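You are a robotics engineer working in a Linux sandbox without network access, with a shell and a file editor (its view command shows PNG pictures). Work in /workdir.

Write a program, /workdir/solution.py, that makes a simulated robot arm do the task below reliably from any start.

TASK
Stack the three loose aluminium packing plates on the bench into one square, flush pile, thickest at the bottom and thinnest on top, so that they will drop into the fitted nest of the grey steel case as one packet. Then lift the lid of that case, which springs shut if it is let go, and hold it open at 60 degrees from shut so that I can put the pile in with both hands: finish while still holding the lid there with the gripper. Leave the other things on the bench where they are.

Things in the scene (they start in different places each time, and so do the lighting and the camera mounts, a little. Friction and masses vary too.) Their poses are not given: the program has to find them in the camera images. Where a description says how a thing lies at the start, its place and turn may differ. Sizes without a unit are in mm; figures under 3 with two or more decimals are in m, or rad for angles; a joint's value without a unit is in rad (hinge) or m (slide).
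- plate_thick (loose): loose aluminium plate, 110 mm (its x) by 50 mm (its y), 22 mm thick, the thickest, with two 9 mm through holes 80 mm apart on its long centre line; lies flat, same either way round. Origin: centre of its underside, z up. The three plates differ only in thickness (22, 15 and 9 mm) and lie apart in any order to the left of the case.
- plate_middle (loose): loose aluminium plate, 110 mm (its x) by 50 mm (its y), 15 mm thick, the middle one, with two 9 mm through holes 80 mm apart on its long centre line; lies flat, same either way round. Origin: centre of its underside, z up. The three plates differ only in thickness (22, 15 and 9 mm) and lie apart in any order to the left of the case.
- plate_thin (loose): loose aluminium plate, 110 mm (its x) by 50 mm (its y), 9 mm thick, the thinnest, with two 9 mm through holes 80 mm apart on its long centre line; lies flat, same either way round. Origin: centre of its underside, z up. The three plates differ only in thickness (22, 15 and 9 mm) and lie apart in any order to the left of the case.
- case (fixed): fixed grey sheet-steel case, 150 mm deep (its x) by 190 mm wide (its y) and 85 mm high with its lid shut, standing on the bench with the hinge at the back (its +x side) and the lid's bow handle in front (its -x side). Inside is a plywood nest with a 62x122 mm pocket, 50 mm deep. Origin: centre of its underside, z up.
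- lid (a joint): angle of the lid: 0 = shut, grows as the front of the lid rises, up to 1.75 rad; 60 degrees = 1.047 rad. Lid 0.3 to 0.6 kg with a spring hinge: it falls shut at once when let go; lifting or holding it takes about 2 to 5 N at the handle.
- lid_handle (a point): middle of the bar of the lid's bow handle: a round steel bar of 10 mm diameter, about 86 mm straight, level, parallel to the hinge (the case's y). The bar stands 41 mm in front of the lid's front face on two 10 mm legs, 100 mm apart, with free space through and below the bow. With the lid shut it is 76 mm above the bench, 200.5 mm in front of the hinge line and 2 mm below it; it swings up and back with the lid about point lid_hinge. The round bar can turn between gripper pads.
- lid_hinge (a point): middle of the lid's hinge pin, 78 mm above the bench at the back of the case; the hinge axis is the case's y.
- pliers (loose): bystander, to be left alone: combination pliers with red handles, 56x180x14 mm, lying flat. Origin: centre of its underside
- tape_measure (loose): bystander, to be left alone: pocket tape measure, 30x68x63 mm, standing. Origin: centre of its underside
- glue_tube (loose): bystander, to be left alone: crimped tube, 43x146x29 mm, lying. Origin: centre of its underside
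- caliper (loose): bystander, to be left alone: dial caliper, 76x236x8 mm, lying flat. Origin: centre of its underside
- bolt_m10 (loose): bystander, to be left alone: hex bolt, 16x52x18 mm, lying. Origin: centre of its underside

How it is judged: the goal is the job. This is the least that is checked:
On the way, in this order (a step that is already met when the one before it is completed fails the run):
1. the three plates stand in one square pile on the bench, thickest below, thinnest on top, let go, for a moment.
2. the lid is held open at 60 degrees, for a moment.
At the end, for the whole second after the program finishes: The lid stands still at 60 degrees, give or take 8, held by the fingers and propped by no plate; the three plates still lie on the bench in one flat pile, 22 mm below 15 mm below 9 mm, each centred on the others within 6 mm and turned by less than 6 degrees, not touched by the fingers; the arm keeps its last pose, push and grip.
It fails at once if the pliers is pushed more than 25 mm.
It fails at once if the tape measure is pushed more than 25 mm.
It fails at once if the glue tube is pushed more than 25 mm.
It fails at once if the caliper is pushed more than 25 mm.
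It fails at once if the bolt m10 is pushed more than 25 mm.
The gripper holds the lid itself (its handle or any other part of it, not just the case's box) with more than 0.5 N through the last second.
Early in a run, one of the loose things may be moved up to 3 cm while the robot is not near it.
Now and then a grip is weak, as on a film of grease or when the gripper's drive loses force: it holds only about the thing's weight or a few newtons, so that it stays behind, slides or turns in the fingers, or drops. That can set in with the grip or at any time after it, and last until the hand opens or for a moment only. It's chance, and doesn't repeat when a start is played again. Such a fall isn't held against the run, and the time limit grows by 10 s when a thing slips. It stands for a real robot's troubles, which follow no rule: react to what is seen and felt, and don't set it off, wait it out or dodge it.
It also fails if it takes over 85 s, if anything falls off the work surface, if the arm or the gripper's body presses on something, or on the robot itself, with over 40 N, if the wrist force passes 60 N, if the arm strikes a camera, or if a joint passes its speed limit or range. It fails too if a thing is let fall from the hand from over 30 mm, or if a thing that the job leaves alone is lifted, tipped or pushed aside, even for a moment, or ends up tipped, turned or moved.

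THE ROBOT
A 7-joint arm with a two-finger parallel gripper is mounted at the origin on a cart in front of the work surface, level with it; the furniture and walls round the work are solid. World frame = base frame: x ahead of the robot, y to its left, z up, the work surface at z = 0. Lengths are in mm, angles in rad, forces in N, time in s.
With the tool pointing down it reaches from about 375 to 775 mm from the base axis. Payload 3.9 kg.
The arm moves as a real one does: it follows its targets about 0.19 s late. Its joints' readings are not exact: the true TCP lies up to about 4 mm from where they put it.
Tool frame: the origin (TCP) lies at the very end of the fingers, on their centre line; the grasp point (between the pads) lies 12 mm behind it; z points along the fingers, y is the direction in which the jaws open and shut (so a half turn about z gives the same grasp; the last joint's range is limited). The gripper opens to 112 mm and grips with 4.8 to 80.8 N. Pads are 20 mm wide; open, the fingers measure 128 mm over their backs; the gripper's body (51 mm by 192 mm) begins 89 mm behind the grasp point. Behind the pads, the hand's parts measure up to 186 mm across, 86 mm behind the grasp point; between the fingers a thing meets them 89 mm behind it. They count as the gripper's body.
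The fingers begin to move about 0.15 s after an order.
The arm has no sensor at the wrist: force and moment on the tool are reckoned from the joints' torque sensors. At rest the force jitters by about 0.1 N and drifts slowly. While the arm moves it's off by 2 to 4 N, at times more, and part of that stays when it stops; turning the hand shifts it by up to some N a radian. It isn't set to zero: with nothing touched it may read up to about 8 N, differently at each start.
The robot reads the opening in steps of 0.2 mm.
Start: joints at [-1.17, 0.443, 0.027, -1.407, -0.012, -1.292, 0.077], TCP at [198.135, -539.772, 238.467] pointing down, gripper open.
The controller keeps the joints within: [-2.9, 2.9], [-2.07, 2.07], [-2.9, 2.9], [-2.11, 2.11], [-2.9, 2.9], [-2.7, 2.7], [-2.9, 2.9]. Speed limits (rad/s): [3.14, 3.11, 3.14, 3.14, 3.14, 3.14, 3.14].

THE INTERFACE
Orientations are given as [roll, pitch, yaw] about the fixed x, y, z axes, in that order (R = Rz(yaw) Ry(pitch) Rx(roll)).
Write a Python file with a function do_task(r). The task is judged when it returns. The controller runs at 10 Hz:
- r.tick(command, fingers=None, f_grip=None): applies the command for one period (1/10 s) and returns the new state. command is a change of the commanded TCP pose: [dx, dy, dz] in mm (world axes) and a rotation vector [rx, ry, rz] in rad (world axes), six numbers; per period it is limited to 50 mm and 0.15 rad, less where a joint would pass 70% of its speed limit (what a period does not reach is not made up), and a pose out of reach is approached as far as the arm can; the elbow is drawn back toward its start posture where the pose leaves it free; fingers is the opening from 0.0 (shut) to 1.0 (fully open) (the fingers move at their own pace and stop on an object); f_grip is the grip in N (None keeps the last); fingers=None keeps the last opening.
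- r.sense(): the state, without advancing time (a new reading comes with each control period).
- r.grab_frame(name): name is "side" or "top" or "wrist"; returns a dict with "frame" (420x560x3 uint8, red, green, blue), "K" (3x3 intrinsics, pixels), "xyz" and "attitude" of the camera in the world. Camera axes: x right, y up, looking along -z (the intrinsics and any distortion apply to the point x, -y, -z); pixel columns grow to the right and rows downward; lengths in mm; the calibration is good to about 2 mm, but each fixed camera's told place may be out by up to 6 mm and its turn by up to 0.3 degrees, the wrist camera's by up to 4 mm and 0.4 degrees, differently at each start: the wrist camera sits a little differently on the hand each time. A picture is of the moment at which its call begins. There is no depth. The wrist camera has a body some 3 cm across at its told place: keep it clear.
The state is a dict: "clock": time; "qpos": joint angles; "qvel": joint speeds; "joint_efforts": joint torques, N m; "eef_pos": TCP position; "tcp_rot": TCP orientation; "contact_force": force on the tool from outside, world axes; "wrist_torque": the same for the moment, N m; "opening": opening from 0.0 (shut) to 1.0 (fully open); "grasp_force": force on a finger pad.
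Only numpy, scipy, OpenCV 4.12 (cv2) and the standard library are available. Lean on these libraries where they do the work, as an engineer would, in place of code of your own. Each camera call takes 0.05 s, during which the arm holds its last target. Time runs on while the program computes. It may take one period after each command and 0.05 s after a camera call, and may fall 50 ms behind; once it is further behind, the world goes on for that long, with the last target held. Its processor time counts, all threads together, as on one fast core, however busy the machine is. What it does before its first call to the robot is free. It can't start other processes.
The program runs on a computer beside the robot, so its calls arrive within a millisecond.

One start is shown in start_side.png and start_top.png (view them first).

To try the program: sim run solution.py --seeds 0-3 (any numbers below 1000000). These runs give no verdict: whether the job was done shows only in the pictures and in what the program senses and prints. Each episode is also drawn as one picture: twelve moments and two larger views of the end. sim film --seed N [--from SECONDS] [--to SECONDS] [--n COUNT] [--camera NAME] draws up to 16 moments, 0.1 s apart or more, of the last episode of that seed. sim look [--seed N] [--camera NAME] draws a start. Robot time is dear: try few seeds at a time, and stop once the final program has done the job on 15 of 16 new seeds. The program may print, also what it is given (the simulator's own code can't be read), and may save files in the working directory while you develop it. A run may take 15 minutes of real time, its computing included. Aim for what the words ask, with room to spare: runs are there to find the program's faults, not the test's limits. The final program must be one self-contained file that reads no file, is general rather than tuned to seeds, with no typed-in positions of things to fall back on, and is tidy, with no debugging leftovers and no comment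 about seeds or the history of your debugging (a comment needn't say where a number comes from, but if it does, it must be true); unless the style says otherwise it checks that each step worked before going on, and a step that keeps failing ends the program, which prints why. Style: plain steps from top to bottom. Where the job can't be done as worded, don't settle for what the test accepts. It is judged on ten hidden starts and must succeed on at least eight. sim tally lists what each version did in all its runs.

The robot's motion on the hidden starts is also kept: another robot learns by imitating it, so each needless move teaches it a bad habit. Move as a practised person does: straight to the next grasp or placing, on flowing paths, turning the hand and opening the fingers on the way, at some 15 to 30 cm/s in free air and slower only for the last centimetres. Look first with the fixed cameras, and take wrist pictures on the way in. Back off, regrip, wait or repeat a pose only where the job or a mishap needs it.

View /workdir/start_side.png

View /workdir/start_top.png

```bash
cd /workdir; ls -la; sim --help; nproc; python3 -c "import numpy,scipy,cv2;print(numpy.__version__,scipy.__version__,cv2.__version__)"
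```

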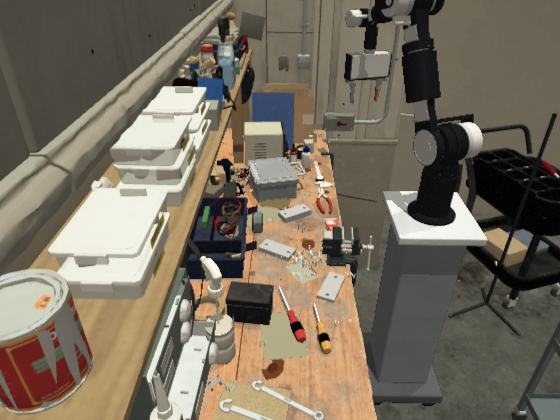

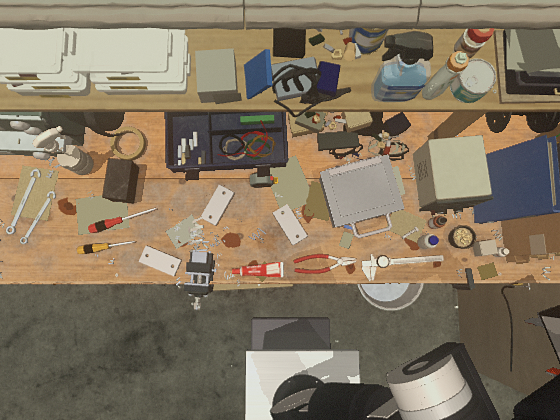

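```text
total 748
drwxr-xr-x  3 agent agent   4096 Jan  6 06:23 .
drwxr-xr-x 23 root  root    4096 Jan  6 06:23 ..
drwxr-xr-x  2 agent agent   4096 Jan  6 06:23 pics
-rw-r--r--  1 agent agent 345694 Jan  1  1970 start_side.png
-rw-r--r--  1 agent agent 403212 Jan  1  1970 start_top.png
usage: sim [-h] {run,look,film,tally} ...

positional arguments:
  {run,look,film,tally}

options:
  -h, --help            show this help message and exit
4
2.3.5 1.16.1 4.12.0
```

```bash
cd /workdir; sim run --help; sim look --help; sim film --help; ls pics
cat > grab.py <<'E'
import numpy as np, pickle, os, time
def do_task(r):
    s=r.sense(); print(s)
    d={n:r.grab_frame(n) for n in ("top","side","wrist")}
    for n in d: print(n,{k:v for k,v in d[n].items() if k!="frame"})
    os.makedirs("data",exist_ok=True)
    k=len(os.listdir("data"))
    pickle.dump((s,d),open("data/g_%d.pkl"%time.time_ns(),"wb"))
E
time sim run grab.py --seeds 0-1; ls data pics
```

```text
usage: sim run [-h] [--seeds SEEDS] [--film] program

positional arguments:
  program

options:
  -h, --help     show this help message and exit
  --seeds SEEDS
  --film
usage: sim look [-h] [--seed SEED] [--camera CAMERA]

options:
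  -h, --help       show this help message and exit
  --seed SEED
  --camera CAMERA
usage: sim film [-h] [--seed SEED] [--from START] [--to STOP] [--n N]
                [--camera CAMERA]

options:
  -h, --help       show this help message and exit
  --seed SEED
  --from START
  --to STOP
  --n N
  --camera CAMERA
seed 0: ran (1.45 s)
  peaks (forces smoothed over 0.04 s; joint_speed as a share of its limit): {'wrist_N': 0.02, 'joint_speed': 0.0}
  printed:
    {'clock': 0.0, 'qpos': array([-1.17011891,  0.44351681,  0.02752053, -1.40801897, -0.01210061,
           -1.29164703,  0.07703603]), 'qvel': array([-0.00330157, -0.001273  , -0.0025954 , -0.00057237,  0.00149815,
            0.00589995,  0.00048998]), 'joint_efforts': array([ -1.37808724, -34.2903509 ,  -2.73412924,  14.17795639,
            -1.4008605 ,   0.21719225,   0.08534649]), 'eef_pos': array([ 198.06914767, -539.40822541,  237.83615372]), 'tcp_rot': array([-3.14152178e+00,  1.43300085e-03, -1.21894485e+00]), 'contact_force': array([ 1.84273916,  1.50369579, -2.38868166]), 'wrist_torque': array([ 0.24670585, -0.20160756,  0.06268248]), 'grasp_force': 0.0, 'opening': 1.0000089206066012}
    top {'K': array([[481.76210533,   0.        , 273.62952217],
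           [  0.        , 481.76210533, 207.65287079],
           [  0.        ,   0.        ,   1.        ]]), 'xyz': array([ 353.81468038,  104.35185925, 1376.28524656]), 'attitude': array([ 0.1455671 , -0.00207695, -1.56816668])}
    side {'K': array([[425.59316441,   0.        , 285.35597751],
           [  0.        , 425.59316441, 203.84197938],
           [  0.        ,   0.        ,   1.        ]]), 'xyz': array([ 498.36364907, 1321.29128847,  824.14333219]), 'attitude': array([ 1.0301383 ,  0.01138275, -3.12702862])}
    wrist {'K': array([[391.98430836,   0.        , 279.57365574],
           [  0.        , 391.98430836, 206.98298466],
           [  0.        ,   0.        ,   1.        ]]), 'xyz': array([ 199.40466472, -611.1363402 ,  428.56209845]), 'attitude': array([-2.17993578e-01, -2.46523381e-04, -2.78910193e+00])}
seed 1: ran (1.45 s)
  peaks (forces smoothed over 0.04 s; joint_speed as a share of its limit): {'wrist_N': 0.02, 'joint_speed': 0.0}
  printed:
    {'clock': 0.0, 'qpos': array([-1.17009597,  0.44353783,  0.02748854, -1.40804181, -0.01209413,
           -1.29158637,  0.0769907 ]), 'qvel': array([-2.82620261e-03, -6.57305579e-05,  3.60670318e-03,  2.23988585e-03,
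            1.90620437e-03,  3.43241530e-03,  1.42131060e-03]), 'joint_efforts': array([ 7.77822086e-01, -3.36581288e+01, -1.06809775e+00,  1.26168895e+01,
           -4.87871567e-01, -3.64864981e-01, -2.09742120e-02]), 'eef_pos': array([ 198.07086204, -539.41566666,  237.81672543]), 'tcp_rot': array([-3.14152726e+00,  1.41608137e-03, -1.21890702e+00]), 'contact_force': array([-0.3391367 , -2.88661806, -0.65515998]), 'wrist_torque': array([-0.01666223,  0.0037712 , -0.03732964]), 'grasp_force': 0.0, 'opening': 1.0000089206066012}
    top {'K': array([[481.76210533,   0.        , 273.62952217],
           [  0.        , 481.76210533, 207.65287079],
           [  0.        ,   0.        ,   1.        ]]), 'xyz': array([ 353.59091062,   93.6612647 , 1371.80149412]), 'attitude': array([ 0.12107723, -0.00431508, -1.58998022])}
    side {'K': array([[425.59316441,   0.        , 285.35597751],
           [  0.        , 425.59316441, 203.84197938],
           [  0.        ,   0.        ,   1.        ]]), 'xyz': array([ 515.94595351, 1326.28289127,  847.34589601]), 'attitude': array([ 1.01542791,  0.00696012, -3.1413097 ])}
    wrist {'K': array([[391.98430836,   0.        , 279.57365574],
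           [  0.        , 391.98430836, 206.98298466],
           [  0.        ,   0.        ,   1.        ]]), 'xyz': array([ 199.40489652, -611.13629875,  428.5615713 ]), 'attitude': array([-2.17993578e-01, -2.46523381e-04, -2.78910193e+00])}
2 run
data:
g_1799216662492464078.pkl
g_1799216662798654350.pkl

pics:

real	0m11.353s
user	0m0.047s
sys	0m0.005s
```

```bash
cd /workdir; sim run grab.py --seeds 2-11 >/dev/null; sim look --seed 3; ls pics data
cat > v.py <<'E'
import pickle,glob,cv2,numpy as np
fs=sorted(glob.glob('data/g_*.pkl'))
ims=[pickle.load(open(f,'rb'))[1] for f in fs]
for k in range(2):
  t=[cv2.resize(d['top']['frame'][100:310,90:480,::-1],None,fx=2.4,fy=2.4,interpolation=cv2.INTER_CUBIC) for d in ims[6*k:6*k+6]]
  cv2.imwrite(f'm{k}.png',np.vstack([np.hstack(t[i:i+2]) for i in (0,2,4)]))
t=[cv2.resize(d['side']['frame'][130:340,200:400,::-1],None,fx=3,fy=3,interpolation=cv2.INTER_CUBIC) for d in ims[:6]]
cv2.imwrite('m2.png',np.vstack([np.hstack(t[i:i+3]) for i in (0,3)]))
cv2.imwrite('m3.png',ims[0]['wrist']['frame'][:,:,::-1])
E
python3 v.py
```

View /workdir/m0.png

View /workdir/m1.png

View /workdir/m2.png

View /workdir/m3.png

```text
picture: /workdir/pics/look_1.png
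data:
g_1799216662492464078.pkl
g_1799216662798654350.pkl
g_1799216685831216306.pkl
g_1799216686209717664.pkl
g_1799216686383303550.pkl
g_1799216686642920172.pkl
g_1799216695507244927.pkl
g_1799216696324820485.pkl
g_1799216699267996535.pkl
g_1799216701434341299.pkl
g_1799216704363099722.pkl
g_1799216706758353661.pkl

pics:
look_1.png
```

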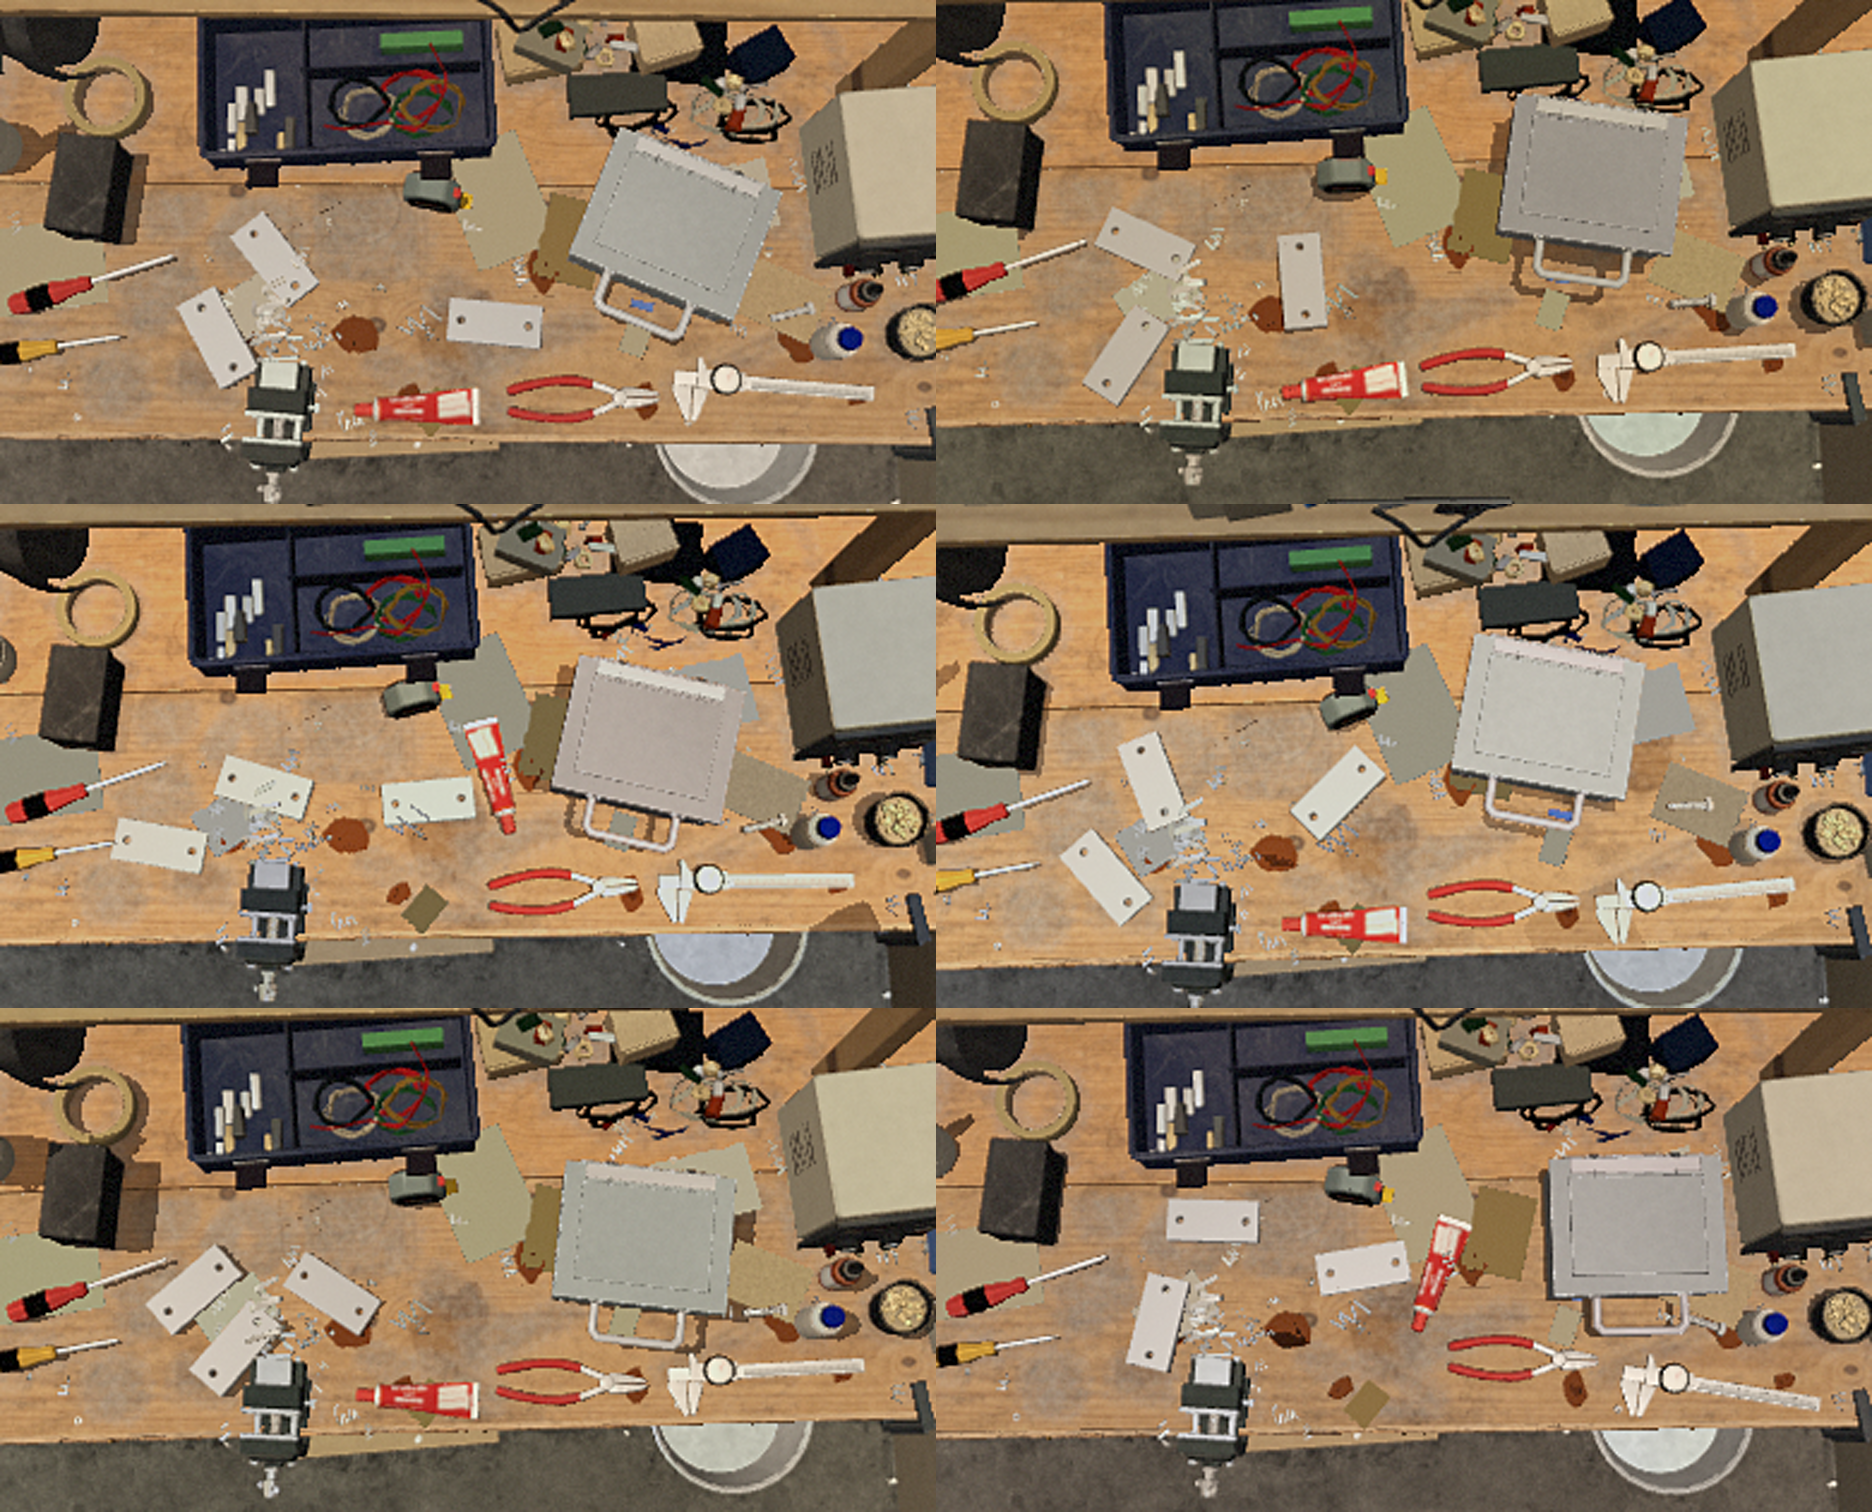

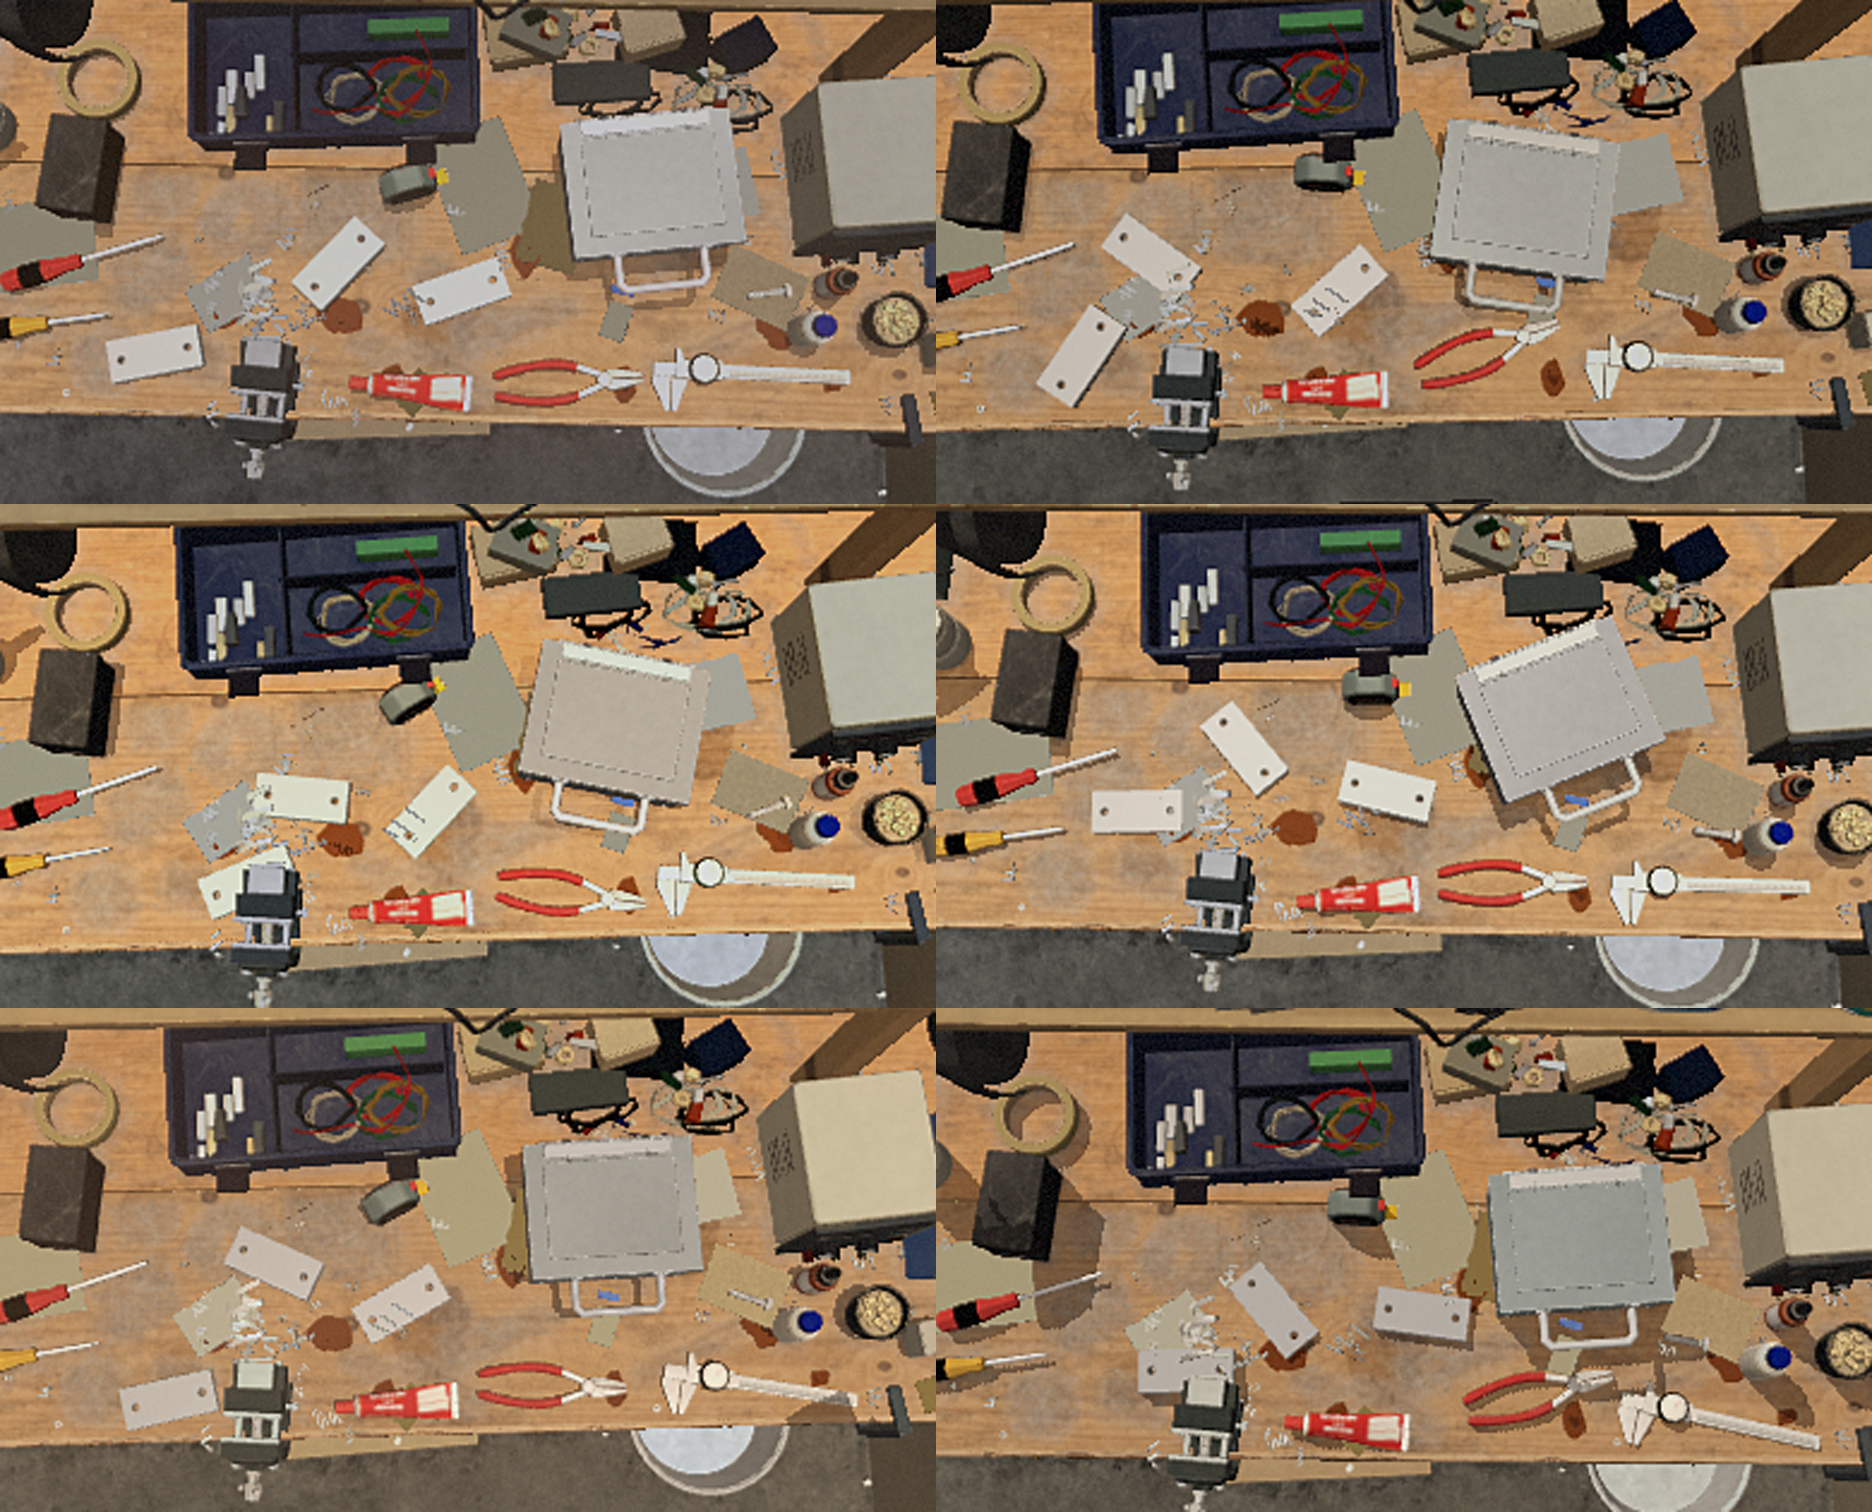

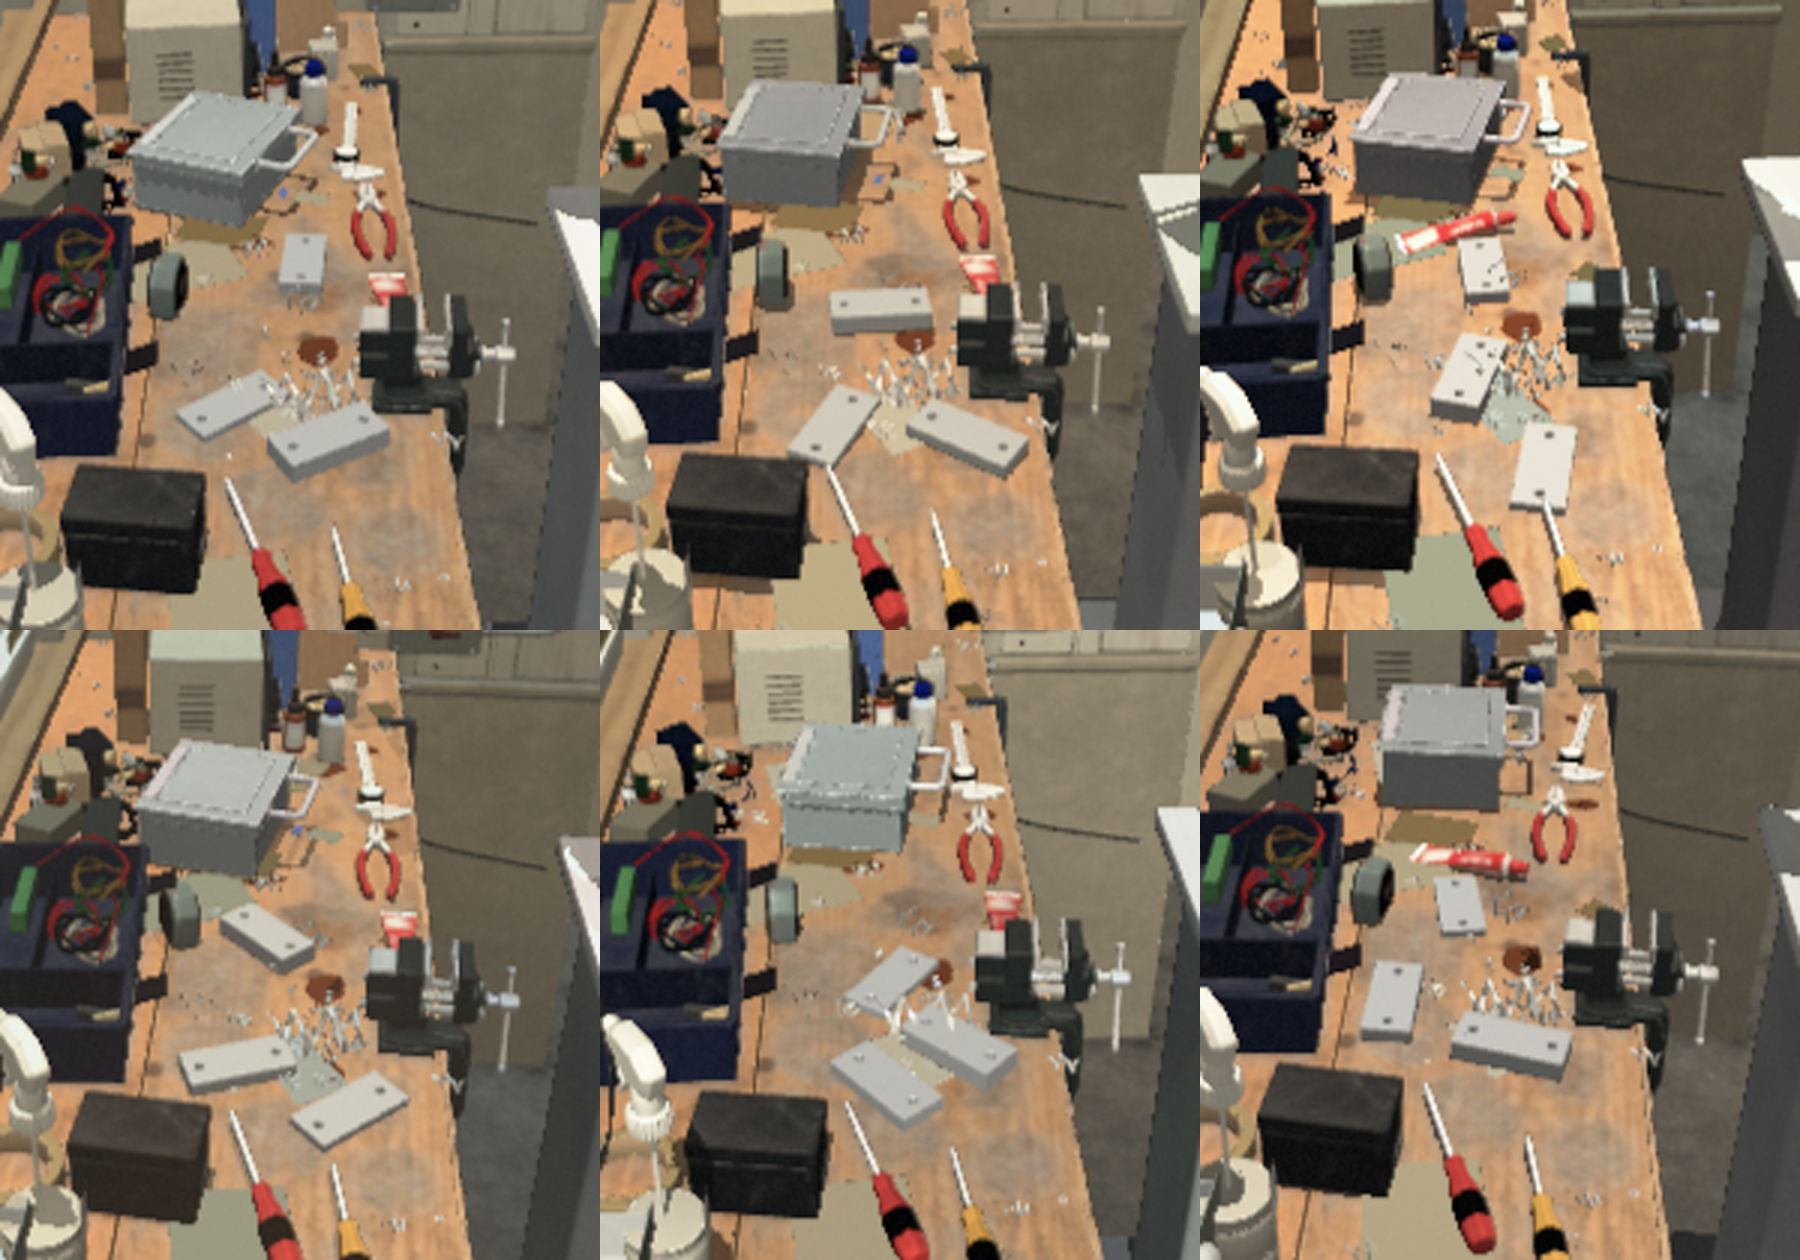

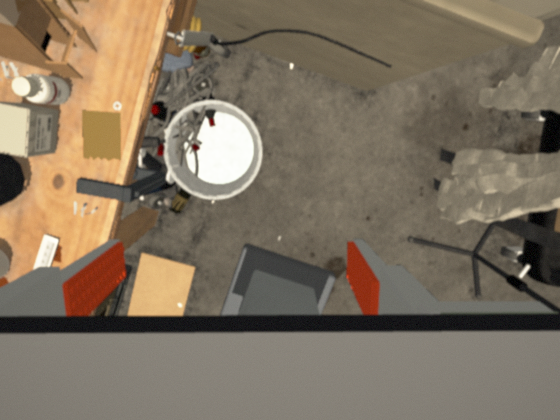

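```bash
cd /workdir; cat > u.py <<'E'
import pickle,glob,cv2,numpy as np
from scipy.spatial.transform import Rotation as Rot
def G(): return [pickle.load(open(f,'rb'))[1] for f in sorted(glob.glob('data/g_*.pkl'))]
def Rc(f): return Rot.from_euler('xyz',f['attitude']).as_matrix()@np.diag([1,-1,-1])
def proj(f,P):
    q=(np.asarray(P,float)-f['xyz'])@Rc(f)@f['K'].T
    return q[...,:2]/q[...,2:]
def ray(f,uv): return Rc(f)@np.linalg.inv(f['K'])@np.array([*uv,1.])
def back(f,uv,z):
    d=ray(f,uv);return f['xyz']+d*(z-f['xyz'][2])/d[2]
def tri(f,uv,g,uv2):
    a,b=ray(f,uv),ray(g,uv2)
    t=np.linalg.lstsq(np.c_[a,-b],g['xyz']-f['xyz'],rcond=None)[0]
    return f['xyz']+a*t[0],g['xyz']+b*t[1]
def ortho(f,z,x0=280,x1=800,y0=-350,y1=620,s=1.):
    X,Y=np.meshgrid(np.arange(x1,x0,-s),np.arange(y1,y0,-s),indexing='ij')
    uv=proj(f,np.stack([X,Y,X*0+z],-1)).astype(np.float32)
    return cv2.remap(f['frame'],uv[...,0],uv[...,1],cv2.INTER_CUBIC)
E
cat > v.py <<'E'
from u import *
g=G()
o=ortho(g[8]['top'],10,s=.6)[:,:,::-1].copy()
for x in range(300,800,100): cv2.line(o,(0,int((800-x)/.6)),(2000,int((800-x)/.6)),(0,255,0)); cv2.putText(o,str(x),(0,int((800-x)/.6)),0,.6,(255,0,0),2)
for y in range(-300,620,100): cv2.line(o,(int((620-y)/.6),0),(int((620-y)/.6),2000),(0,255,0)); cv2.putText(o,str(y),(int((620-y)/.6),20),0,.6,(255,255,0),2)
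cv2.imwrite('m0.png',o)
t=[cv2.resize(g[k]['side']['frame'][200:320,260:390,::-1],None,fx=5,fy=5,interpolation=cv2.INTER_CUBIC) for k in (4,8,11)]
cv2.imwrite('m1.png',np.hstack(t))
f=g[0]['top'];s=g[0]['side']
print('vice',tri(f,(90+280/2.4,100+375/2.4),s,(200+375/3,130+315/3)))
for z in (250,300,350,400,450): print(z,back(f,(280,113),z),back(s,(150,370),z),back(s,(212,150),z))
E
python3 v.py
```

View /workdir/m0.png

View /workdir/m1.png

View /workdir/pics/look_1.png

```text
vice (array([411.26066956, 279.72161803,  90.92306804]), array([403.75124623, 280.56018665,  90.70186449]))
250 [751.73406198  87.55962677 250.        ] [727.28219353 878.96347914 250.        ] [768.77185689  14.90101931 250.        ]
300 [734.0689375   88.30509656 300.        ] [707.34653186 917.48415721 300.        ] [745.22301528 128.66967218 300.        ]
350 [716.40381302  89.05056635 350.        ] [687.41087018 956.00483528 350.        ] [721.67417367 242.43832505 350.        ]
400 [698.73868854  89.79603613 400.        ] [667.47520851 994.52551335 400.        ] [698.12533207 356.20697792 400.        ]
450 [681.07356406  90.54150592 450.        ] [ 647.53954684 1033.04619142  450.        ] [674.57649046 469.97563079 450.        ]
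```

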